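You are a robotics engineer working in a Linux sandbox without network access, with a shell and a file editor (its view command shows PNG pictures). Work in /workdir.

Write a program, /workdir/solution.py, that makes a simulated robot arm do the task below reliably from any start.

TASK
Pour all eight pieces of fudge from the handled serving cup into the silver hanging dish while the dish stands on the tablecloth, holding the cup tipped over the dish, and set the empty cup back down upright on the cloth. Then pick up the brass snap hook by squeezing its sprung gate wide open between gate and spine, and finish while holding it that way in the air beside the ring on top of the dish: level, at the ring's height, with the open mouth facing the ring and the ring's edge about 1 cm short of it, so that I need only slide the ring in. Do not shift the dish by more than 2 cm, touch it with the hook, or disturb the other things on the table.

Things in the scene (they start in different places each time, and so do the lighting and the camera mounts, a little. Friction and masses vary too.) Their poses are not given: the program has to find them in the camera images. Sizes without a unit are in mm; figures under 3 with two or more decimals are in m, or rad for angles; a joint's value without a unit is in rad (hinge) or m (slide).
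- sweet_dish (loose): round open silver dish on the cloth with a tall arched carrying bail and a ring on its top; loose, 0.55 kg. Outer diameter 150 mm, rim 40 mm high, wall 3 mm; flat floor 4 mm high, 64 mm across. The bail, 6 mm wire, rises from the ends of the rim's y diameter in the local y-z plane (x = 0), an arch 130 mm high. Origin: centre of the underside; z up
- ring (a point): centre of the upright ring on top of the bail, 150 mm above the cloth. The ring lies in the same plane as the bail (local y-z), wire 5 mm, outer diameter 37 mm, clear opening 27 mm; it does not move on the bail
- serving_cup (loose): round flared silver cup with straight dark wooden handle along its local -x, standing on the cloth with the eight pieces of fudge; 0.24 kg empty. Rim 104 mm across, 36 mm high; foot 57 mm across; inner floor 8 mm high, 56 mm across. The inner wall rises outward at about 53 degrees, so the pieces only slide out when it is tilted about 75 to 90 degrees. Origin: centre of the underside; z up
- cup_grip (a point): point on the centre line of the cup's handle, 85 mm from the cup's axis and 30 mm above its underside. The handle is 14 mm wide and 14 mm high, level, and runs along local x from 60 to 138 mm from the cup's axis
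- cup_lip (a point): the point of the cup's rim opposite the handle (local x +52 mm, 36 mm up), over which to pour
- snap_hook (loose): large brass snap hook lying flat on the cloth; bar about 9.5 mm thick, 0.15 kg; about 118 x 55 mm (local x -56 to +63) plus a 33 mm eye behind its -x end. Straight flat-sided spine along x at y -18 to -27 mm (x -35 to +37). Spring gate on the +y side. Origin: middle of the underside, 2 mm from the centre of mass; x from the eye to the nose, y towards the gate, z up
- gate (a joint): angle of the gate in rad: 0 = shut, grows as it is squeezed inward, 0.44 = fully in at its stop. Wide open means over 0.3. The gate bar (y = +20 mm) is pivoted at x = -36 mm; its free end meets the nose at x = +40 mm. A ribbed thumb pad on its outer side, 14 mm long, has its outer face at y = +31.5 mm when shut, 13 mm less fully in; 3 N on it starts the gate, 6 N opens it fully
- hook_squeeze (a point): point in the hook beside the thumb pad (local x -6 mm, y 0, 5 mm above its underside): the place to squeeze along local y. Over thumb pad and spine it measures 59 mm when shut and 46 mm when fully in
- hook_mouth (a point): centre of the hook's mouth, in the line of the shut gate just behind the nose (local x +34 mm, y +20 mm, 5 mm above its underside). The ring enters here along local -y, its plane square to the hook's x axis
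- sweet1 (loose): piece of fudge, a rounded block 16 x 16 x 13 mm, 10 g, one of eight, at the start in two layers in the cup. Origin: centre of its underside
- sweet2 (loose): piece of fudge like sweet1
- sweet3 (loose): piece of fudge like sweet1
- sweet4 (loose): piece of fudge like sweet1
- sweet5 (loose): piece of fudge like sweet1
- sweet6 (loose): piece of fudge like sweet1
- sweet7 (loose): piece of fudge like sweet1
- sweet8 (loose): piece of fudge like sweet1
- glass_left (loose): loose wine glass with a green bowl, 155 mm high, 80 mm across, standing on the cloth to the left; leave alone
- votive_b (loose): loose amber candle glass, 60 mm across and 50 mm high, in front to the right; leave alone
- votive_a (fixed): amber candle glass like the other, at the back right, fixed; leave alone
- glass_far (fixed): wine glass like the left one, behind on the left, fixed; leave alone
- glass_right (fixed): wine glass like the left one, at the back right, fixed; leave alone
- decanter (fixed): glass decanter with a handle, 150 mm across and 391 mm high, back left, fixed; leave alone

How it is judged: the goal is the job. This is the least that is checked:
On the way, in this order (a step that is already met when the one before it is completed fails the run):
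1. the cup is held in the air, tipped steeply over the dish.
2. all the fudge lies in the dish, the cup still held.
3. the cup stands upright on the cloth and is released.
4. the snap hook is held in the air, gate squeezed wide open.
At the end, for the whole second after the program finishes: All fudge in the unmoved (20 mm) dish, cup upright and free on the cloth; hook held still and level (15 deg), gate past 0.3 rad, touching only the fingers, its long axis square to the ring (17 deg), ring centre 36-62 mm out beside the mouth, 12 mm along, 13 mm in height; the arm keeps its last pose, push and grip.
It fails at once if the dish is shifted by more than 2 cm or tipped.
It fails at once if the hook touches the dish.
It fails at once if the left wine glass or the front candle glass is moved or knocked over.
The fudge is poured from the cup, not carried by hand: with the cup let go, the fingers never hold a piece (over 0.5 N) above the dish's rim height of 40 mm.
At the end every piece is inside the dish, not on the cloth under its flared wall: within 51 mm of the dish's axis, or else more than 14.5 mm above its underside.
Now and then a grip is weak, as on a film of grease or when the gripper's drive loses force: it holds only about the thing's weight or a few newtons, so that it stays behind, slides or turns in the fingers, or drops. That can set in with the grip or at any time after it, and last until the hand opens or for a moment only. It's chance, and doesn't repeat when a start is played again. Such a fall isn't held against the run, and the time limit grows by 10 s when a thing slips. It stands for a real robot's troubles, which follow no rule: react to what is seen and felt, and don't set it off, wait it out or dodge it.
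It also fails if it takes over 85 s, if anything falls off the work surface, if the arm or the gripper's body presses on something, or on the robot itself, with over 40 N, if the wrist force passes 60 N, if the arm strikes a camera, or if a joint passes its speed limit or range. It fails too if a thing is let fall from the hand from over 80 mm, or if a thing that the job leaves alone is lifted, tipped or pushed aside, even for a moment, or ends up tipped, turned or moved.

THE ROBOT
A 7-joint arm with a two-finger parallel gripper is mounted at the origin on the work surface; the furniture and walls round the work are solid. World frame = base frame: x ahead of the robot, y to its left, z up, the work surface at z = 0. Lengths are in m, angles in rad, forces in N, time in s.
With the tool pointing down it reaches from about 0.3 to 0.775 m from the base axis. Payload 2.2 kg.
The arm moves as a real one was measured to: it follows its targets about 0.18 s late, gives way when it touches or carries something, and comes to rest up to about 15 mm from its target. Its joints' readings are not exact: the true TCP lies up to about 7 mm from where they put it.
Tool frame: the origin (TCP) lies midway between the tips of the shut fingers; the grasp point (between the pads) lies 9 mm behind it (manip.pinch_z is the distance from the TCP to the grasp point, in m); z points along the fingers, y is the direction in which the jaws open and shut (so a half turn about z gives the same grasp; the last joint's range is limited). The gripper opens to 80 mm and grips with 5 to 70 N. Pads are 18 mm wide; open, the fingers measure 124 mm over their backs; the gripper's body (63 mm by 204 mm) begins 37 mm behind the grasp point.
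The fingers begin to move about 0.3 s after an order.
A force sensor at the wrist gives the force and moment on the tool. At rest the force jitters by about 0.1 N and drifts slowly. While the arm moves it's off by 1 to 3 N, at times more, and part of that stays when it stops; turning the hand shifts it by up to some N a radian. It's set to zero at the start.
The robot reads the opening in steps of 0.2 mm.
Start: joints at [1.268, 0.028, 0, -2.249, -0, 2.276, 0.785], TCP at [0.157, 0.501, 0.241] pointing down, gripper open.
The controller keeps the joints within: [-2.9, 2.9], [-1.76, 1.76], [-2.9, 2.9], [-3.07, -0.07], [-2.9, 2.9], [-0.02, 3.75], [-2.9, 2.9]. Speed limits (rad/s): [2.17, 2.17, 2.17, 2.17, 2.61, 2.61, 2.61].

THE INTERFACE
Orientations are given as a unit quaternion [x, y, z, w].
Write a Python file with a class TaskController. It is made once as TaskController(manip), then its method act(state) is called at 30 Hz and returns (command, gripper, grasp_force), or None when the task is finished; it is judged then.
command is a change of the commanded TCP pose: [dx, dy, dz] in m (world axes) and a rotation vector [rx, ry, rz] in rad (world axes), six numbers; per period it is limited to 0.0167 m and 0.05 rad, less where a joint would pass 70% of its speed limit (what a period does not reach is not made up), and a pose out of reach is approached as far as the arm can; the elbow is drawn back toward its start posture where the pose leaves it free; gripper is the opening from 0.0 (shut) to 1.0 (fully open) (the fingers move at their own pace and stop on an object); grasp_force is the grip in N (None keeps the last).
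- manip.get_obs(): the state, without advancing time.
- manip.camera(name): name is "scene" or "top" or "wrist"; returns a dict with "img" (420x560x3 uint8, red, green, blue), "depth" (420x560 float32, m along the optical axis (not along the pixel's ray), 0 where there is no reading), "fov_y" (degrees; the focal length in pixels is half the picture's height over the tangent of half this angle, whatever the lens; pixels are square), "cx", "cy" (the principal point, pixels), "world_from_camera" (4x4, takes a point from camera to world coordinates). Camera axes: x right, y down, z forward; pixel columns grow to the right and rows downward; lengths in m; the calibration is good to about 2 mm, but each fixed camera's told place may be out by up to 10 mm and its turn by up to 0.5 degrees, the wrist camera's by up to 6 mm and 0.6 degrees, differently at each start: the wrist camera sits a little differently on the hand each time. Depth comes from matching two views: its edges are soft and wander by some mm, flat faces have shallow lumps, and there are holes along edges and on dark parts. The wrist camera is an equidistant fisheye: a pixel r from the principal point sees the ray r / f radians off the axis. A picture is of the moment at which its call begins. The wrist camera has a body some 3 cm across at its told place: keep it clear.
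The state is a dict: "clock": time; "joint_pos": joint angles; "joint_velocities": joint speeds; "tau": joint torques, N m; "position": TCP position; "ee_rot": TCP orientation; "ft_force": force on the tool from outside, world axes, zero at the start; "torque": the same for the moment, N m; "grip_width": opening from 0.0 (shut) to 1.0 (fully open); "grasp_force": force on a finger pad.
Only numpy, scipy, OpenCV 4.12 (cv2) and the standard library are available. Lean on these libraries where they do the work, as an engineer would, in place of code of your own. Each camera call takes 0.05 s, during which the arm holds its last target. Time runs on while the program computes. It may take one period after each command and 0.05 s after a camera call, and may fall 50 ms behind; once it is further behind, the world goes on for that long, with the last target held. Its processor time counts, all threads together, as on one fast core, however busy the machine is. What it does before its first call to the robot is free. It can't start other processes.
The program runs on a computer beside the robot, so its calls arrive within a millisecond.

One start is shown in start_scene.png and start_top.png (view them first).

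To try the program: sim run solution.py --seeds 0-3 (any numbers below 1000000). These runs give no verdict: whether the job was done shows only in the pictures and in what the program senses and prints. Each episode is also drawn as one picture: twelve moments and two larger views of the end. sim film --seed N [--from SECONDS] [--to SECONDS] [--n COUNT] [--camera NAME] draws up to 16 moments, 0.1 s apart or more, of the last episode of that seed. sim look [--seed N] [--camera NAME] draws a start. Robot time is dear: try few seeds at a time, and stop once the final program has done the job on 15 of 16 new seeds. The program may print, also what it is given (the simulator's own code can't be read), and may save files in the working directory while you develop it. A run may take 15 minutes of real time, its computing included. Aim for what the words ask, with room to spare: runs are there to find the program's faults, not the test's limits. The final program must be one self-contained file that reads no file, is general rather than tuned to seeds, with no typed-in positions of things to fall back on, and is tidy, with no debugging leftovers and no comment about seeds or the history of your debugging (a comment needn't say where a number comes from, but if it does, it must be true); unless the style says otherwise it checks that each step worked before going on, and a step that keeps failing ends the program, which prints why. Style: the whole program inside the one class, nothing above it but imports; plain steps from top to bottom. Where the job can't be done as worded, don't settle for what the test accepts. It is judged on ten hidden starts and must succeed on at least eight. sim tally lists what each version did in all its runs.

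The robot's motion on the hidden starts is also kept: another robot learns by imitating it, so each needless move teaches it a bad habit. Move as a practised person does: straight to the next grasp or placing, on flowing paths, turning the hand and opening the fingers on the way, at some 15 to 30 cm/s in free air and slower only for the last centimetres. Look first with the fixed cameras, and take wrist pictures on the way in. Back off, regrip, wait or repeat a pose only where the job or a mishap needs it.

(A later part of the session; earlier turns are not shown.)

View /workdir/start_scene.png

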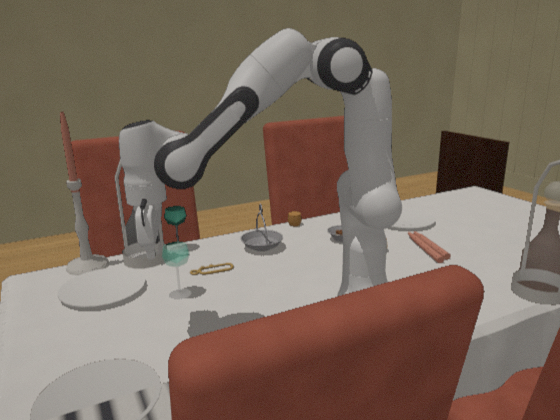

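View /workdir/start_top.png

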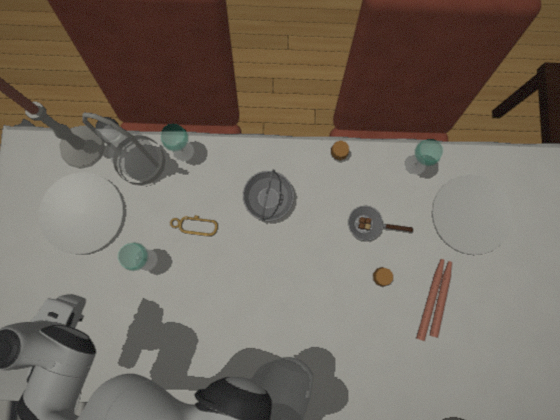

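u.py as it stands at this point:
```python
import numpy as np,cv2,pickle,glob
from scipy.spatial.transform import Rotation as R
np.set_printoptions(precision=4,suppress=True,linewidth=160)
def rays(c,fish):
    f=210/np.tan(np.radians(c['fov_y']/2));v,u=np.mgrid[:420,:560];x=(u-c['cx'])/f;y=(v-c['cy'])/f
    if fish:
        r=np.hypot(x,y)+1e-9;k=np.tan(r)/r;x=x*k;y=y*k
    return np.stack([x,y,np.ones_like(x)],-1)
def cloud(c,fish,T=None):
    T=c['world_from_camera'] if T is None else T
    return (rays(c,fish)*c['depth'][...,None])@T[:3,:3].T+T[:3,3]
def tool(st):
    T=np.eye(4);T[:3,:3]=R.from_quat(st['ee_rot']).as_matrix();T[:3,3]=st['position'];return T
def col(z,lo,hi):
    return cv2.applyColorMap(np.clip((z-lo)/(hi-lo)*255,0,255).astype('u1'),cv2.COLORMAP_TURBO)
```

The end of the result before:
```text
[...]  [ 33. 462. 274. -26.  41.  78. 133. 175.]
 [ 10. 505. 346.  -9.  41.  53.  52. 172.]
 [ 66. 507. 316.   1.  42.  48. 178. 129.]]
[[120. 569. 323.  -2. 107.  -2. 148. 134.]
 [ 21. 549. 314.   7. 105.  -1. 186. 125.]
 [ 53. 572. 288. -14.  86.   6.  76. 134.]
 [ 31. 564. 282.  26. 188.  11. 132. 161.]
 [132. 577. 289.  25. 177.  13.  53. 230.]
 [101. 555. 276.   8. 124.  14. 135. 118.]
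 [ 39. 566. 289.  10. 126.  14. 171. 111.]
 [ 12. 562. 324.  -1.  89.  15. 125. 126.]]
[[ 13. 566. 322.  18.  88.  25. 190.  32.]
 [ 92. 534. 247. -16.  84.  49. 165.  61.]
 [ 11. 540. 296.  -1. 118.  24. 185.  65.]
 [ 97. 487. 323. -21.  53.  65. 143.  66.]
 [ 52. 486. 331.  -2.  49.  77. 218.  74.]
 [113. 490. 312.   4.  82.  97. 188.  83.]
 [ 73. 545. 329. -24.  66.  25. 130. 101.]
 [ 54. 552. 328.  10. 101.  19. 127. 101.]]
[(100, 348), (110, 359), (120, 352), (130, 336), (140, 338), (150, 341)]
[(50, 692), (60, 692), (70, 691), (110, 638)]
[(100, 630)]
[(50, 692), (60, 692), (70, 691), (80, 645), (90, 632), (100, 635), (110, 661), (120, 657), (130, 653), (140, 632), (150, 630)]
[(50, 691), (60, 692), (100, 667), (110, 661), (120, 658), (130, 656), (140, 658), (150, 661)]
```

```bash
cd /workdir; cat > solution.py <<'E'
import cv2
import numpy as np
from scipy.interpolate import PchipInterpolator
from scipy.ndimage import map_coordinates
from scipy.optimize import least_squares
from scipy.spatial import cKDTree
from scipy.spatial.transform import Rotation


class TaskController:
    """Pours the fudge into the dish, then offers the opened snap hook to the dish's ring.

    Poses are 4x4 matrices in the robot's frame, with the cloth at z = 0. The steps are
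    generators that yield one command per period.
    """

    TRIES = 4

    # Shapes, in mm: (radius, height) of the inner surfaces, (x, y) of the hook's centre line.
    DISH_PROFILE = [(0, 4), (32.5, 4), (60, 20), (73, 41), (75, 42)]
    CUP_PROFILE = [(0, 8), (28, 8), (50, 37), (51.5, 38.5)]
    HOOK_BODY = [(-36, 20), (-46, 16), (-50, 8.5), (-51.3, 0), (-50.4, -10.5), (-44.5, -18.5),
                 (-35, -22.5), (38, -22.5), (49.5, -19), (56, -11), (57.8, 0), (57, 10),
                 (50.5, 17.5), (42, 20)]
    CUP_LIP = (0.052, 0, 0.036)
    RING = (0, 0, 0.150)
    RING_IN_HOOK = (0.034, 0.058, 0.005)    # where the ring's centre ends up, beside the mouth
    GATE_OPEN = 0.44

    # The pour: the lip's distance before the dish's axis, its height, the tilt in degrees, speed.
    POUR = [(0.090, 0.082, 10, 0.15), (0.050, 0.072, 36, 0.13), (0.045, 0.057, 58, 0.11),
            (0.046, 0.050, 78, 0.08), (0.049, 0.049, 98, 0.08)]
    POUR_MORE = [(0.052, 0.052, 106, 0.08), (0.057, 0.056, 114, 0.08)]

    CUP_OPENING, CUP_FORCE = 0.027, 70
    HOOK_FORCE = 35
    FULL_OPENING = 0.080

    ON_CLOTH, ANY_POSE = [0, 1, 5], [0, 1, 2, 3, 4, 5]    # what a fit may change
    CELL = 0.004                                          # of the maps seen from above
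    DOWN = Rotation.from_euler("ZX", [90, 180], degrees=True)

    def __init__(self, manip):
        self.manip = manip
        self.state = None
        self.rays = {}
        self.cloth_tilt, self.cloth_height = np.eye(3), 0.0
        self.opening, self.force = self.FULL_OPENING, self.CUP_FORCE
        self.build_models()
        self.steps = self.job()

    def act(self, state):
        self.state = state
        try:
            return next(self.steps, None)
        except RuntimeError as why:
            print(f"Stopped at {state['clock']:.1f} s: {why}")
            return None

    # ---------------------------------------------------------------- the job

    def job(self):
        self.survey()
        yield from self.serve_fudge()
        yield from self.offer_hook()
        print(f"Done at {self.state['clock']:.1f} s: the hook is held open beside the ring.")

    def survey(self):
        """Find everything from above, and the wrist camera's true place on the hand."""
        self.calibrate_wrist_camera()
        points, warm = self.look("top")
        self.dish = self.find_dish(points)
        self.cup = self.find_cup(points)
        self.hook = self.find_hook(points, warm)
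        for name in ("dish", "cup", "hook"):
            if getattr(self, name) is None:
                raise RuntimeError(f"the {name} is not to be seen from above")
        tall = points[points[:, 2] > 0.035]
        self.obstacles = tall[self.cup_gap(self.local(tall, self.cup)) > 0.02]
        self.take_control()

    def serve_fudge(self):
        yield from self.cross_to_cup()
        yield from self.grip_cup()
        yield from self.pour()
        yield from self.set_cup_down()

    def cross_to_cup(self):
        grasp = self.choose_cup_grasp()
        self.route(lambda: [
            (self.over_dish(-0.11, 0.08), 0.24),
            (self.shifted(self.cup @ grasp, self.cup[:3, 0] * 0.05 + (0, 0, 0.14)), 0.27),
            (self.shifted(self.cup @ grasp, (0, 0, 0.035)), 0.19),
            (self.cup @ grasp, 0.06)])
        yield from self.travel(until=1.25)
        seen = self.find_dish(self.look("wrist")[0], near=self.dish)
        if seen is None:
            raise RuntimeError("the wrist camera does not see the dish")
        top_camera_error = seen[:3, 3] - self.dish[:3, 3]
        self.dish = seen
        self.cup = self.shifted(self.cup, top_camera_error)
        self.hook = self.shifted(self.hook, top_camera_error)
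        self.obstacles += top_camera_error
        self.opening = self.CUP_OPENING
        yield from self.travel(until=2.6)
        self.cup = self.find_cup(self.look("wrist")[0], near=self.cup)

    def grip_cup(self):
        yield from self.travel()
        yield from self.settle(0.002)
        yield from self.close(self.CUP_FORCE)
        self.held = np.linalg.inv(self.tool()) @ self.cup
        self.see_held_cup()

    def pour(self):
        self.route(lambda: self.carrying([(self.shifted(self.cup, (0, 0, 0.022)), 0.07)]
                                         + self.pouring(self.POUR)))
        for k in np.arange(1, 6.1, 0.5):
            yield from self.travel(until=k)
            self.see_held_cup()
        yield from self.settle(0.004)
        self.see_held_cup()

    def set_cup_down(self):
        back = [(*key[:3], 0.2) for key in self.POUR[2::-1]]
        self.route(lambda: self.carrying(self.pouring(back) + [
            (self.shifted(self.cup, (0, 0, 0.02)), 0.15), (self.shifted(self.cup, (0, 0, -0.001)), 0.05)]))
        yield from self.travel(until=3)
        self.see_held_cup()
        yield from self.travel()
        yield from self.settle(0.002, 0.4)
        yield from self.release(self.CUP_OPENING)

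    def offer_hook(self):
        grasp, way = self.choose_hook_grasp()
        start = self.tool()
        self.route(lambda: [
            (self.shifted(start, (0, 0, 0.04)), 0.12),
            (self.over_dish(-0.07, -0.05), 0.26),
            (self.shifted(self.hook @ grasp, way * 2 + (0, 0, 0.14)), 0.27),
            (self.shifted(self.hook @ grasp, way + (0, 0, 0.06)), 0.2),
            (self.shifted(self.hook @ grasp, (0, 0, 0.016)), 0.12),
            (self.hook @ grasp, 0.04)])
        yield from self.travel(until=1.3)
        self.opening = self.FULL_OPENING
        yield from self.travel(until=2.4)
        self.dish = self.find_dish(self.look("wrist")[0], near=self.dish)
        yield from self.travel(until=4)
        self.hook = self.find_hook(*self.look("wrist"), near=self.hook)
        yield from self.travel()
        yield from self.settle(0.0015)
        yield from self.close(self.HOOK_FORCE)
        self.held = np.linalg.inv(self.tool()) @ self.hook
        self.see_held_hook(*self.look("wrist"))
        lift = self.tool()
        self.route(lambda: [
            (self.shifted(lift, way * 0.2 + (0, 0, 0.015)), 0.06),
            (self.shifted(lift, way + (0, 0, 0.06)), 0.16)] + self.carrying([
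            (self.beside_ring() @ self.pose((-0.06, -0.005, 0)), 0.2), (self.beside_ring(), 0.08)]))
        for k in (3.3, 4, 4, 4):
            yield from self.travel(until=k)
            if k == 4:
                yield from self.settle(0.001)
            points, warm = self.look("wrist")
            self.see_held_hook(points, warm)
            self.dish, share = self.fit(points[points[:, 2] > 0.025], self.dish_gap, self.dish, self.ON_CLOTH)
            print(self.state["clock"], share, self.local((self.dish @ self.pose(self.RING))[:3, 3], self.tool() @ self.held))

    # ---------------------------------------------------------------- poses for the job

    def over_dish(self, dx, dy):
        return self.pose(self.dish[:3, 3] + (dx, dy, 0.22), np.pi / 2) @ self.pose(roll=np.pi)

    def pouring(self, stages):
        """Cup poses for the stages of the pour, square to the bail on the cup's side of it."""
        return [(self.dish @ self.pose((-before, 0, height), pitch=np.radians(tilt))
                 @ self.pose(-np.array(self.CUP_LIP)), speed) for before, height, tilt, speed in stages]

    def beside_ring(self):
        return self.dish @ self.pose(self.RING, np.pi) @ self.pose(-np.array(self.RING_IN_HOOK))

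    def carrying(self, keys):
        """Turn poses of the thing in the hand into poses of the tool."""
        return [(pose @ np.linalg.inv(self.held), speed) for pose, speed in keys]

    def choose_cup_grasp(self):
        """The hand leans back along the handle, so that it passes over the ring in the pour."""
        grasps = [self.pose((-along, 0, 0.031), pitch=np.radians(-25), roll=np.pi)
                  @ self.pose((0, 0, self.manip.pinch_z)) for along in (0.095, 0.088, 0.105, 0.082)]
        finger_backs = [(x, y, -0.032) for x in (-0.01, 0.01) for y in (-0.034, 0.034)]
        return grasps[self.roomiest([self.cup @ grasp for grasp in grasps], finger_backs)]

    def choose_hook_grasp(self):
        """The grasp, and the sideways part of the way in and out, that clear the glasses."""
        hand_ends = [(x, y, z) for x in (-0.018, 0.018) for y in (-0.103, 0.103) for z in (-0.07, -0.108)]
        grasps = [self.pose((-0.006, side, 0.0105 + 0.006 * lean), np.pi, -lean, np.pi)
                  @ self.pose((0, 0, self.manip.pinch_z))
                  for lean in (0, 0.2) for side in (0.002, -0.003)]
        grasp = grasps[self.roomiest([self.hook @ grasp for grasp in grasps], hand_ends)]
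        ways = [self.hook[:3, :3] @ (0.03, side, 0) for side in (0, -0.02, 0.02)]
        passing = [self.shifted(self.hook @ grasp, way) for way in ways]
        return grasp, ways[self.roomiest(passing, hand_ends, enough=0.03)]

    def roomiest(self, poses, probes, enough=0.012):
        """Index of the first tool pose whose probe points have enough room, else of the best."""
        room = []
        for pose in poses:
            gaps = [enough]
            for probe in np.array(probes) @ pose[:3, :3].T + pose[:3, 3]:
                higher = self.obstacles[self.obstacles[:, 2] > probe[2] - 0.012]
                gaps.append(np.linalg.norm(higher[:, :2] - probe[:2], axis=1).min(initial=enough))
            room.append(min(gaps))
        return int(np.argmax(room))

    # ---------------------------------------------------------------- moving

    def take_control(self):
        self.aim = self.vector(self.tool())
        self.sent = self.aim.copy()
        self.lagged = np.tile(self.aim, (3, 1))
        self.push = np.zeros(6)
        self.time = self.manip.get_obs()["clock"]

    def route(self, keys):
        """Start a smooth path. keys() lists (tool pose, speed); it is asked again as things are seen."""
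        self.keys = keys
        poses, speeds = zip(*keys())
        self.knots = np.array([self.aim] + [self.vector(pose) for pose in poses])
        hops = np.diff(self.knots, axis=0)
        lengths = np.maximum(np.linalg.norm(hops[:, :3], axis=1), 0.15 * np.linalg.norm(hops[:, 3:], axis=1))
        self.times = np.r_[0, np.cumsum(np.maximum(lengths / speeds, 0.15))]
        self.elapsed = 0.0

    def travel(self, until=np.inf):
        """Follow the route up to a key (counted from 1, fractions allowed) or to its end."""
        while self.elapsed < np.interp(until, np.arange(len(self.times)), self.times):
            yield self.advance()

    def settle(self, tolerance, timeout=1.2):
        deadline = self.time + timeout
        while self.time < deadline:
            if np.linalg.norm(self.tool()[:3, 3] - self.keys()[-1][0][:3, 3]) < tolerance:
                return
            yield self.advance()

    def close(self, force):
        self.opening, self.force = 0.0, force
        deadline, widths = self.time + 1.6, []
        while self.time < deadline:
            yield self.advance(trim=False)
            widths.append(self.width())
            if self.state["grasp_force"] > 0.6 * force and len(widths) > 3 and np.ptp(widths[-3:]) < 0.0005:
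                return

    def release(self, opening):
        self.opening = opening
        deadline = self.time + 1.2
        while self.time < deadline and self.width() < opening - 0.005:
            yield self.advance(trim=False)

    def advance(self, trim=True):
        """One period along the route, with PI feedback against the arm's friction and sag."""
        dt, self.time = self.state["clock"] - self.time, self.state["clock"]
        dt = np.clip(dt, 1 / 30, 0.1)

        expected = self.aim
        for stage in self.lagged:
            stage += (expected - stage) * (1 - np.exp(-dt / 0.075))
            expected = stage
        error = expected - self.vector(self.tool())
        if trim:
            limit = np.repeat([0.025, 0.12], 3)
            self.push = np.clip(self.push + 4.5 * error * dt, -limit, limit)

        self.elapsed += dt
        self.knots[1:] += 0.25 * ([self.vector(pose) for pose, _ in self.keys()] - self.knots[1:])
        # Repeating the end knots makes the path start and stop at rest.
        path = PchipInterpolator(np.r_[-1, self.times, self.times[-1] + 1],
                                 np.vstack([self.knots[0], self.knots, self.knots[-1]]))
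        self.aim = self.aim + self.limited(path(min(self.elapsed, self.times[-1])) - self.aim, 0.85)

        before = self.sent
        self.sent = before + self.limited(self.aim + error + self.push - before, 0.98)
        turn = Rotation.from_rotvec(self.sent[3:]) * Rotation.from_rotvec(before[3:]).inv()
        return np.r_[self.sent[:3] - before[:3], turn.as_rotvec()], self.opening / self.FULL_OPENING, self.force

    @staticmethod
    def limited(step, share):
        """The step, cut down to a share of what one period allows."""
        size = max(np.linalg.norm(step[:3]) / 0.0167, np.linalg.norm(step[3:]) / 0.05)
        return step * share / max(size, share)

    def tool(self):
        """The tool's pose now, corrected by how the wrist camera last saw the cloth."""
        state = self.manip.get_obs()
        pose = self.pose(state["position"] - np.array([0, 0, self.cloth_height]))
        pose[:3, :3] = self.cloth_tilt @ Rotation.from_quat(state["ee_rot"]).as_matrix()
        return pose

    def width(self):
        return self.state["grip_width"] * self.FULL_OPENING

    # ---------------------------------------------------------------- seeing

    def calibrate_wrist_camera(self):
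        """Place the camera on the hand by the faces of the open finger pads."""
        shot = self.manip.camera("wrist")
        self.mount = np.linalg.inv(self.tool()) @ shot["world_from_camera"]
        points = self.unproject("wrist", shot, self.mount, 1)[0]
        points = points[(np.abs(points) < (0.02, 0.06, 0.035)).all(axis=1)]

        def face(values):
            counts, edges = np.histogram(values, np.arange(-0.06, 0.06, 0.0005))
            peak = edges[np.argmax(np.convolve(counts, np.ones(3), "same"))]
            return np.median(values[np.abs(values - peak) < 0.0015])

        ledge = face(points[:, 2])
        pads = points[points[:, 2] > ledge + 0.002]
        side = face(pads[:, 0])
        inner = pads[pads[:, 0] < side - 0.002, 1]
        middle = (face(inner[inner > 0]) + face(inner[inner < 0])) / 2
        self.mount[:3, 3] += (0.0088 - side, -middle, -2 * self.manip.pinch_z - ledge)
        self.level(*self.unproject("wrist", shot, self.tool() @ self.mount, 2), self.tool()[:3, 3], True)

    def unproject(self, name, shot, camera, stride):
        """Points and colours of the pixels that have a depth."""
        if name not in self.rays:
            focal = shot["depth"].shape[0] / 2 / np.tan(np.radians(shot["fov_y"]) / 2)
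            rows, columns = np.indices(shot["depth"].shape)
            slope = np.dstack([columns - shot["cx"], rows - shot["cy"]]) / focal
            if name == "wrist":
                angle = np.linalg.norm(slope, axis=2, keepdims=True) + 1e-9
                slope *= np.tan(angle) / angle
            self.rays[name] = np.dstack([slope, np.ones_like(rows)])
        depth = shot["depth"][::stride, ::stride]
        smooth = cv2.medianBlur(shot["depth"], 3)[::stride, ::stride]
        valid = (depth > 0) & (np.abs(depth - smooth) < 0.02 * depth)
        points = self.rays[name][::stride, ::stride][valid] * smooth[valid, None]
        return points @ camera[:3, :3].T + camera[:3, 3], shot["img"][::stride, ::stride][valid]

    def level(self, points, colours, pivot, by_wrist):
        """Turn the points about the pivot and lift them so that the cloth lies at z = 0."""
        low = np.flatnonzero(np.abs(points[:, 2]) < 0.025)[::15]
        if len(low) < 100:
            raise RuntimeError("the cloth is not in view")
        heights = points[low, 2]
        design = np.c_[points[low, :2] - pivot[:2], np.ones(len(low))]
        misfit = np.abs(heights - np.median(heights))
        for _ in range(5):
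            cloth = misfit <= 2 * np.median(misfit)
            plane = np.linalg.lstsq(design[cloth], heights[cloth], rcond=None)[0]
            misfit = np.abs(heights - design @ plane)
        turn = Rotation.from_rotvec([-plane[1], plane[0], 0]).as_matrix()
        self.white = np.median(colours[low[cloth]], axis=0)
        if by_wrist:
            self.cloth_tilt, self.cloth_height = turn @ self.cloth_tilt, self.cloth_height + plane[2]
        return (points - pivot) @ turn.T + pivot - (0, 0, plane[2])

    def look(self, name, level=True):
        """Points within the arm's reach, and which of them are warm in colour (brass, fudge, wood)."""
        tool = self.tool()
        shot = self.manip.camera(name)
        by_wrist = name == "wrist"
        camera = tool @ self.mount if by_wrist else shot["world_from_camera"]
        points, colours = self.unproject(name, shot, camera, 2 if by_wrist else 1)
        radius = np.hypot(points[:, 0], points[:, 1])
        keep = (radius > 0.25) & (radius < 0.8) & (points[:, 0] > 0) & (points[:, 2] > -0.03)
        points, colours = points[keep], colours[keep]
        if level:
            pivot = tool[:3, 3] if by_wrist else points.mean(axis=0) * (1, 1, 0)
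            points = self.level(points, colours, pivot, by_wrist)
        red, blue = colours[:, 0] / self.white[0], colours[:, 2] / self.white[2]
        return points, red - blue > 0.14 * (red + blue + 0.05)

    def height_map(self, points):
        """The highest point in each cell seen from above, and the place of cell (0, 0)."""
        origin = points[:, :2].min(axis=0) - 0.1
        cells = np.rint((points[:, :2] - origin) / self.CELL).astype(int)
        heights = np.zeros(cells.max(axis=0) + 26, np.float32)
        np.maximum.at(heights, tuple(cells.T), points[:, 2].astype(np.float32))
        return heights, origin

    def find_bowl(self, points, near, profile, spokes, spoke_height):
        """Rough pose of a round vessel: its place by its profile, its heading by its bail or handle."""
        points = self.around(points[points[:, 2] < 0.18], near, 0.2)
        if len(points) < 100:
            return None
        heights, origin = self.height_map(points)
        radii, levels = np.array(profile).T / 1000
        half = int((radii[-1] + 0.014) / self.CELL)
        radius = np.hypot(*np.mgrid[-half:half + 1, -half:half + 1]) * self.CELL
        template = np.interp(radius, np.r_[radii, radii[-1] + 0.006], np.r_[levels, 0]).astype(np.float32)
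        mask = ((radius > 0.026) & (radius < half * self.CELL)).astype(np.float32)
        misfit = cv2.matchTemplate(np.minimum(heights, 0.045), template, cv2.TM_SQDIFF, mask=mask)
        centre = np.array(np.unravel_index(np.argmin(misfit), misfit.shape)) + half
        yaws = np.radians(np.arange(0, 360, 2))
        offsets = (spokes[:, None] * np.exp(1j * yaws)) / self.CELL
        along = map_coordinates(heights, [centre[0] + offsets.real, centre[1] + offsets.imag], order=1)
        yaw = yaws[np.argmin(np.abs(along - spoke_height).mean(axis=0))]
        return self.pose(np.r_[origin + centre * self.CELL, 0], yaw)

    def find_dish(self, points, near=None):
        """The dish's pose, its x axis pointing to the robot's left, away from the cup."""
        pose = self.find_bowl(points, near, self.DISH_PROFILE, 1j * np.linspace(-0.06, 0.06, 30), 0.17)
        if pose is None:
            return None
        if pose[1, 0] < 0:
            pose = pose @ self.pose(yaw=np.pi)
        pose, count = self.fit(points[points[:, 2] > 0.022], self.dish_gap, pose, self.ON_CLOTH)
        return pose if count > 200 else None

    def find_cup(self, points, near=None):
        pose = self.find_bowl(points, near, self.CUP_PROFILE, -np.linspace(0.062, 0.132, 20), 0.037)
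        if pose is None:
            return None
        pose, count = self.fit(points[points[:, 2] > 0.018], self.cup_gap, pose, self.ON_CLOTH)
        return pose if count > 150 else None

    def find_hook(self, points, warm, near=None):
        best, most = None, 100
        for blob in self.blobs(self.around(points[warm & (points[:, 2] < 0.02)], near, 0.3)):
            centre = blob[:, :2].mean(axis=0)
            axes = np.linalg.svd(blob[:, :2] - centre, full_matrices=False)[2]
            length, width = np.ptp(blob[:, :2] @ axes.T, axis=0)
            if not (0.11 < length < 0.17 and 0.045 < width < 0.075):
                continue
            for axis in (axes[0], -axes[0]):
                guess = self.pose(np.r_[centre + 0.011 * axis, 0], np.arctan2(axis[1], axis[0]))
                pose, count = self.fit(blob, self.shut_hook_gap, guess, self.ON_CLOTH)
                if count > most:
                    best, most = pose, count
        return best

    def blobs(self, points):
        """The points, split into the patches that they form seen from above."""
        if len(points) == 0:
            return []
        heights, origin = self.height_map(np.c_[points[:, :2], np.ones(len(points))])
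        count, labels = cv2.connectedComponents(cv2.dilate(heights.astype(np.uint8), np.ones((2, 2))))
        labels = labels[tuple(np.rint((points[:, :2] - origin) / self.CELL).astype(int).T)]
        return [points[labels == k] for k in np.flatnonzero(np.bincount(labels) > 15)]

    def see_held_cup(self):
        tool = self.tool()
        points, warm = self.look("wrist", level=False)
        cup, count = self.fit(points, self.cup_gap, tool @ self.held, self.ANY_POSE)
        self.held = np.linalg.inv(tool) @ cup

    def see_held_hook(self, points, warm):
        tool = self.tool()
        hook, count = self.fit(points[warm], self.open_hook_gap, tool @ self.held, self.ANY_POSE)
        self.held = np.linalg.inv(tool) @ hook

    def fit(self, points, gap, pose, free):
        """Fit a model to the points near it. Returns its pose and how many points lie on it."""
        points = self.around(points, pose, 0.16)
        thinning = 1 + len(points) // 2500
        points = points[::thinning]
        scale = np.eye(6)[free] * np.repeat([0.001, 0.02], 3)

        def moved(x):
            step = x @ scale
            change = self.pose(step[:3])
            change[:3, :3] = cv2.Rodrigues(step[3:])[0]
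            return change

        for reach in (0.014, 0.005):
            near = self.local(points, pose)
            near = near[gap(near) < reach]
            if len(near) < 30:
                return pose, 0
            near = near[::1 + len(near) // 500]
            found = least_squares(lambda x: gap(self.local(near, moved(x - 1))), np.ones(len(free)),
                                  loss="cauchy", f_scale=reach / 4, diff_step=0.05, gtol=None,
                                  ftol=1e-3, max_nfev=8)
            pose = pose @ moved(found.x - 1)
        return pose, thinning * np.count_nonzero(np.abs(gap(self.local(points, pose))) < 0.003)

    # ---------------------------------------------------------------- models and geometry

    def build_models(self):
        """Functions giving the distance of points, in a thing's own frame, from its surface."""
        def wires(*parts):
            lines = []
            for corners, radius in parts:
                corners = np.array(corners, float)
                run = np.r_[0, np.cumsum(np.linalg.norm(np.diff(corners, axis=0), axis=1))]
                steps = np.arange(0, run[-1], 0.4)
                lines.append(np.c_[np.array([np.interp(steps, run, c) for c in corners.T]).T,
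                                   np.full(len(steps), radius)] / 1000)
            lines = np.vstack(lines)
            tree, radii = cKDTree(lines[:, :-1]), np.r_[lines[:, -1], 0]

            def gap(points):
                distance, index = tree.query(points, distance_upper_bound=0.03)
                return np.minimum(distance, 0.03) - radii[index]
            return gap

        def vessel(profile, fittings):
            wall = wires((profile, 0))
            return lambda p: np.minimum(wall(np.c_[np.hypot(p[:, 0], p[:, 1]), p[:, 2]]), fittings(p))

        def hook(gate_angle):
            swing = cv2.Rodrigues(np.array([0, 0, -gate_angle]))[0][:2, :2]
            parts = [(self.HOOK_BODY, 4.75), (12.3 * circle + (-68, 0), 3.5),
                     ([(0, 0), (76, 0)] @ swing.T + (-36, 20), 3.5),
                     ([(26, 7), (32, 7)] @ swing.T + (-36, 20), 4.5)]
            return wires(*[(np.c_[line, np.full(len(line), 4.75)], radius) for line, radius in parts])

        angles = np.linspace(0, 2 * np.pi, 41)
        circle = np.c_[np.cos(angles), np.sin(angles)]
        upright = np.c_[np.zeros(41), circle]
        bail = np.vstack([(0, 73, 40), 73 * upright[:21] + (0, 0, 57), (0, -73, 40)])
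        self.dish_gap = vessel(self.DISH_PROFILE, wires((bail, 3), (16 * upright + (0, 0, 150), 2.5)))
        self.cup_gap = vessel(self.CUP_PROFILE, wires(([(-60, 0, 30), (-135, 0, 30)], 7.3)))
        self.shut_hook_gap, self.open_hook_gap = hook(0.0), hook(self.GATE_OPEN)

    @staticmethod
    def pose(position=(0, 0, 0), yaw=0.0, pitch=0.0, roll=0.0):
        pose = np.eye(4)
        pose[:3, 3] = position
        if yaw or pitch or roll:
            pose[:3, :3] = Rotation.from_euler("ZYX", [yaw, pitch, roll]).as_matrix()
        return pose

    def shifted(self, pose, offset):
        return self.pose(offset) @ pose

    def vector(self, pose):
        """A tool pose as position and rotation vector away from pointing down."""
        return np.r_[pose[:3, 3], (Rotation.from_matrix(pose[:3, :3]) * self.DOWN.inv()).as_rotvec()]

    @staticmethod
    def local(points, pose):
        return (points - pose[:3, 3]) @ pose[:3, :3]

    @staticmethod
    def around(points, pose, radius):
        if pose is None:
            return points
        return points[np.hypot(points[:, 0] - pose[0, 3], points[:, 1] - pose[1, 3]) < radius]
E
cat > off.py <<'E'
from u import *
import time
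from solution import TaskController as C
class M:
    pinch_z=.0088
    def get_obs(s): return s.st
    def camera(s,n): return s.c[n]
def d(P): return None if P is None else (P[:3,3]*1000).round(1).tolist()+np.degrees(R.from_matrix(P[:3,:3]).as_euler('ZYX')).round(1).tolist()
def tm(f,*a,**k):
    t=time.process_time();r=f(*a,**k);return r,round((time.process_time()-t)*1000)
if __name__=='__main__':
  for f in sorted(glob.glob('data/cap*')):
    x=pickle.load(open(f,'rb'));m=M();m.st=x['st'];m.c=x;c=C(m);c.state=m.st
    _,t=tm(c.survey);print(t,(c.mount[:3,3]*1000-[66.4,14.2,-91.6]).round(1),round(c.cloth_height*1000,1),d(c.dish)[:4],d(c.cup)[:4],d(c.hook)[:4]); g,w=c.choose_hook_grasp();print('      ',d(c.choose_cup_grasp())[0],d(g),w)
  for f in sorted(glob.glob('data/fly*')):
    top,pics,log=pickle.load(open(f,'rb'));m=M();m.st=pics[0][1];m.c={'top':top,'wrist':pics[0][2]};c=C(m);c.state=m.st;c.survey();print('TOP',d(c.dish),d(c.cup),d(c.hook))
    for i,(tag,st,p) in enumerate(pics[5:31]):
      m.st=st;m.c['wrist']=p;(P,w),t=tm(c.look,'wrist');o=[]
      for r,t2 in(tm(c.find_dish,P,c.dish),tm(c.find_cup,P,c.cup),tm(c.find_hook,P,w,c.hook)): o+=[None if r is None else d(r)[:2]+d(r)[3:4],t2]
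      print(st['position'].round(2),t,round(c.cloth_height*1000,1),o)
E
OMP_NUM_THREADS=1 OPENBLAS_NUM_THREADS=1 python3 off.py
```

```text
163 [ 2.2 -3.4  1.8] 3.8 [588.3, -29.5, 0.0, 70.4] [535.8, -218.4, 0.0, 84.1] [509.5, 303.3, 0.0, -119.3]
       -91.3 [-6.0, 2.0, 1.7, 180.0, 0.0, 180.0] [-0.0147 -0.0262  0.    ]
164 [-1.2 -1.4  2.1] 2.8 [543.6, -41.5, 0.0, 94.2] [468.9, -264.7, 0.0, 59.3] [521.5, 231.2, 0.0, -90.0]
       -91.3 [-6.0, 2.0, 1.7, 180.0, 0.0, 180.0] [-0.   -0.03  0.  ]
156 [1.5 3.  0.6] 2.7 [567.5, 64.4, 0.0, 106.4] [479.6, -244.6, 0.0, 71.2] [497.1, 243.9, 0.0, -88.8]
       -91.3 [-6.0, 2.0, 1.7, 180.0, 0.0, 180.0] [ 0.0006 -0.03    0.    ]
160 [ 3.9 -1.7 -1.2] 2.2 [563.6, -23.8, 0.0, 75.3] [518.6, -231.8, 0.0, 55.3] [483.4, 285.3, 0.0, -111.7]
       -91.3 [-6.0, 2.0, 1.7, 180.0, 0.0, 180.0] [-0.0111 -0.0279  0.    ]
154 [-1.6 -1.1 -5.1] 2.8 [597.5, 2.1, 0.0, 74.5] [501.6, -258.1, 0.0, 60.7] [531.7, 273.8, 0.0, -91.8]
       -91.3 [-6.0, 2.0, 1.7, 180.0, 0.0, 180.0] [-0.0009 -0.03    0.    ]
154 [-4.5 -2.5 -3.4] 1.8 [594.9, 33.0, 0.0, 80.3] [461.0, -261.3, 0.0, 53.8] [458.0, 310.4, 0.0, -105.2]
       -84.3 [-6.0, 2.0, 1.7, 180.0, 0.0, 180.0] [-0.0079 -0.0289  0.    ]
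150 [-0.6 -3.1  3.7] 2.1 [576.5, -23.4, 0.0, 86.3] [549.8, -244.9, 0.0, 67.7] [517.9, 233.8, 0.0, -70.4]
       -91.3 [-6.0, 2.0, 1.7, 180.0, 0.0, 180.0] [ 0.0101 -0.0283  0.    ]
161 [-0.6  0.9  0.7] 1.8 [586.0, 46.0, 0.0, 80.1] [490.4, -221.5, 0.0, 87.2] [531.4, 266.0, 0.0, -101.2]
       -91.3 [-6.0, 2.0, 1.7, 180.0, 0.0, 180.0] [-0.0058 -0.0294  0.    ]
154 [ 4.2 -2.3 -2.2] 2.4 [535.9, -2.6, 0.0, 71.4] [459.5, -217.8, 0.0, 58.9] [530.6, 276.3, 0.0, -91.4]
       -91.3 [-6.0, 2.0, 1.7, 180.0, 0.0, 180.0] [-0.0207 -0.0295  0.    ]
177 [-2.9 -0.9  3.3] 3.3 [559.5, 59.0, 0.0, 79.3] [489.3, -267.7, 0.0, 58.8] [542.0, 301.4, 0.0, -90.5]
       -91.3 [-6.0, 2.0, 1.7, 180.0, 0.0, 180.0] [-0.0203 -0.0298  0.    ]
179 [-0.5 -3.8  2.4] 3.1 [608.6, 47.1, 0.0, 80.8] [475.0, -210.1, 0.0, 53.1] [549.9, 311.0, 0.0, -71.9]
       -91.3 [-6.0, 2.0, 1.7, 180.0, 0.0, 180.0] [-0.0097 -0.0347  0.    ]
170 [-1.2 -1.5  1.8] 2.5 [555.1, -15.5, 0.0, 92.7] [492.6, -293.9, 0.0, 96.9] [515.2, 253.5, 0.0, -104.6]
       -91.3 [-6.0, 2.0, 1.7, 180.0, 0.0, 180.0] [-0.0076 -0.029   0.    ]
153 [-2.3 -0.9  0.9] 2.1 [601.8, 20.7, 0.0, 75.7] [524.6, -206.8, 0.0, 57.2] [552.7, 291.0, 0.0, -82.6]
       -91.3 [-6.0, -3.0, 1.7, 180.0, 0.0, 180.0] [-0.016  -0.0323  0.    ]
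177 [ 0.4 -1.4  4.4] 2.4 [587.5, 7.7, 0.0, 76.4] [515.7, -230.4, 0.0, 62.3] [525.5, 258.6, 0.0, -98.8]
       -91.3 [-6.0, 2.0, 1.7, 180.0, 0.0, 180.0] [-0.0046 -0.0296  0.    ]
169 [2.1 2.5 0.3] 2.8 [544.0, -63.4, 0.0, 87.0] [453.3, -280.1, 0.0, 87.8] [454.0, 242.9, 0.0, -66.2]
       -91.3 [-6.0, 2.0, 1.7, 180.0, 0.0, 180.0] [ 0.0121 -0.0275  0.    ]
154 [-3.7 -5.  -0.1] 2.5 [615.1, -50.2, 0.0, 88.6] [530.5, -285.6, 0.0, 59.8] [561.6, 256.5, 0.0, -63.3]
       -91.3 [-6.0, -3.0, 1.7, 180.0, 0.0, 180.0] [-0.0044 -0.0358  0.    ]
TOP [555.1, -15.5, 0.0, 92.7, 0.0, 0.0] [492.6, -293.9, 0.0, 96.9, 0.0, 0.0] [515.2, 253.5, 0.0, -104.6, 0.0, 0.0]
[0.38 0.2  0.22] 8 1.9 [[565.0, -4.4, 116.5], 15, None, 2, [523.3, 264.7, -103.1], 20]
[0.43 0.07 0.22] 8 1.6 [[563.7, -7.2, 90.3], 17, None, 3, None, 1]
[ 0.46 -0.09  0.24] 8 0.9 [[561.6, -9.7, 90.7], 18, None, 10, None, 0]
[ 0.48 -0.23  0.25] 7 0.9 [[558.9, -10.7, 90.7], 18, [496.4, -290.3, 94.0], 16, None, 0]
[ 0.49 -0.33  0.21] 7 1.5 [None, 11, [495.1, -290.6, 93.8], 17, None, 0]
[ 0.49 -0.38  0.14] 8 1.7 [None, 4, [494.6, -290.7, 94.2], 19, None, 0]
[ 0.49 -0.39  0.09] 9 1.6 [None, 4, [494.7, -290.8, 94.0], 21, None, 0]
[ 0.5  -0.4   0.07] 8 1.3 [None, 4, [494.7, -291.0, 94.4], 24, None, 0]
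[ 0.5  -0.4   0.07] 8 1.3 [None, 4, [495.0, -291.1, 94.2], 26, None, 0]
[ 0.51 -0.4   0.12] 8 1.4 [None, 4, [495.1, -291.1, 94.2], 20, None, 0]
[ 0.51 -0.38  0.19] 8 1.3 [None, 4, [495.3, -290.9, 93.9], 17, None, 0]
[ 0.51 -0.29  0.24] 8 1.2 [[559.0, -11.2, 99.7], 17, [496.3, -290.8, 94.0], 17, None, 0]
[ 0.51 -0.16  0.25] 8 1.3 [[560.6, -10.6, 90.4], 18, [498.1, -290.1, -126.0], 16, None, 0]
[0.5  0.01 0.23] 8 1.7 [[562.6, -9.0, 91.1], 16, None, 4, None, 1]
[0.5  0.13 0.21] 8 2.1 [[564.3, -7.2, 16.3], 21, None, 1, [523.3, 262.6, -103.0], 31]
[0.5  0.22 0.16] 8 2.3 [None, 13, None, 1, [523.7, 263.6, -102.9], 26]
[0.51 0.25 0.1 ] 8 2.4 [None, 4, None, 1, [523.9, 264.4, -102.7], 31]
[0.51 0.26 0.05] 8 2.4 [None, 4, None, 1, [524.2, 265.0, -102.8], 36]
[0.51 0.26 0.04] 9 2.5 [None, 4, None, 1, [524.0, 264.8, -102.6], 36]
[0.52 0.26 0.05] 8 2.6 [None, 4, None, 1, [524.1, 264.6, -102.6], 37]
[0.53 0.25 0.1 ] 8 2.7 [None, 4, None, 1, [524.0, 264.2, -103.0], 35]
[0.53 0.19 0.15] 8 2.6 [None, 13, None, 1, [523.7, 263.5, -102.8], 37]
[0.52 0.1  0.17] 8 2.5 [[564.5, -6.8, 91.5], 24, None, 3, None, 1]
[0.51 0.03 0.18] 8 2.4 [[563.7, -7.0, 91.0], 21, None, 4, None, 0]
[0.5  0.03 0.18] 8 2.4 [[563.6, -7.2, 91.1], 23, None, 4, None, 0]
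[0.5  0.03 0.18] 8 2.4 [[563.6, -7.3, 90.8], 23, None, 4, None, 0]
TOP [601.8, 20.7, 0.0, 75.7, 0.0, 0.0] [524.6, -206.8, 0.0, 57.2, 0.0, 0.0] [552.7, 291.0, 0.0, -82.6, 0.0, 0.0]
[0.42 0.25 0.23] 7 2.2 [[599.8, 13.0, 78.6], 15, [615.8, -3.9, 116.0], 19, [550.3, 283.2, -79.9], 28]
[0.47 0.14 0.22] 7 2.1 [[599.0, 11.1, 75.4], 17, [615.3, -5.2, 110.2], 15, [549.7, 281.7, -80.2], 22]
[ 0.49 -0.02  0.23] 7 1.8 [[597.7, 9.5, 75.6], 14, [602.3, -13.9, -4.4], 18, None, 1]
[ 0.47 -0.14  0.23] 7 1.1 [[596.3, 8.0, 75.9], 21, [518.3, -216.4, 56.2], 15, None, 0]
[ 0.46 -0.24  0.2 ] 7 0.9 [[594.6, 7.2, 48.1], 13, [516.7, -216.6, 56.5], 15, None, 0]
[ 0.45 -0.28  0.14] 7 1.1 [None, 19, [516.0, -216.7, 56.5], 17, None, 0]
[ 0.45 -0.29  0.09] 7 1.2 [[558.2, -112.4, 137.0], 17, [515.8, -216.7, 56.6], 19, None, 0]
[ 0.46 -0.29  0.07] 7 1.2 [[549.7, -108.5, 143.1], 18, [516.0, -216.7, 56.5], 19, None, 0]
[ 0.46 -0.3   0.07] 7 1.2 [[553.2, -109.8, 109.5], 15, [516.0, -216.8, 56.6], 22, None, 0]
[ 0.47 -0.3   0.12] 7 1.3 [None, 15, [516.3, -216.9, 56.5], 17, None, 0]
[ 0.48 -0.28  0.18] 7 1.2 [None, 10, [516.7, -216.9, 56.3], 16, None, 0]
[ 0.49 -0.19  0.23] 8 1.3 [[595.8, 7.5, 75.8], 21, [517.5, -216.9, 56.2], 14, None, 0]
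[ 0.52 -0.07  0.24] 7 1.6 [[597.1, 7.9, 76.6], 16, [518.5, -216.7, 1.7], 15, None, 0]
[0.53 0.07 0.23] 7 2.0 [[598.4, 9.3, 75.7], 16, [583.9, -8.1, 102.7], 15, None, 1]
[0.53 0.18 0.2 ] 7 2.3 [[599.7, 11.3, 75.6], 15, None, 1, [550.3, 281.1, -79.9], 25]
[0.54 0.26 0.15] 7 2.4 [None, 4, None, 1, [550.9, 281.9, -80.0], 26]
[0.54 0.29 0.09] 7 2.5 [None, 3, None, 1, [551.4, 282.4, -79.6], 36]
[0.54 0.3  0.05] 7 2.6 [None, 1, None, 1, [551.4, 282.9, -79.7], 33]
[0.55 0.3  0.04] 7 2.7 [None, 1, None, 1, [551.3, 282.9, -79.7], 36]
[0.55 0.3  0.05] 8 2.8 [None, 1, None, 1, [551.4, 282.8, -79.7], 31]
[0.56 0.29 0.1 ] 7 2.8 [None, 4, None, 1, [551.2, 282.1, -79.8], 28]
[0.56 0.23 0.16] 7 2.7 [None, 11, None, 1, [550.7, 281.6, -79.8], 22]
[0.55 0.13 0.17] 7 2.5 [[600.0, 10.6, 137.0], 20, [583.0, -5.3, 144.8], 14, None, 1]
[0.54 0.07 0.18] 6 2.3 [[599.2, 10.3, 76.5], 16, [578.0, -0.7, 121.6], 13, None, 0]
[0.54 0.06 0.18] 7 2.3 [[599.1, 10.3, 76.1], 16, [577.3, 0.3, 114.8], 14, None, 0]
[0.54 0.06 0.18] 7 2.3 [[599.1, 10.3, 76.3], 16, [576.9, 1.2, 114.0], 14, None, 0]
```

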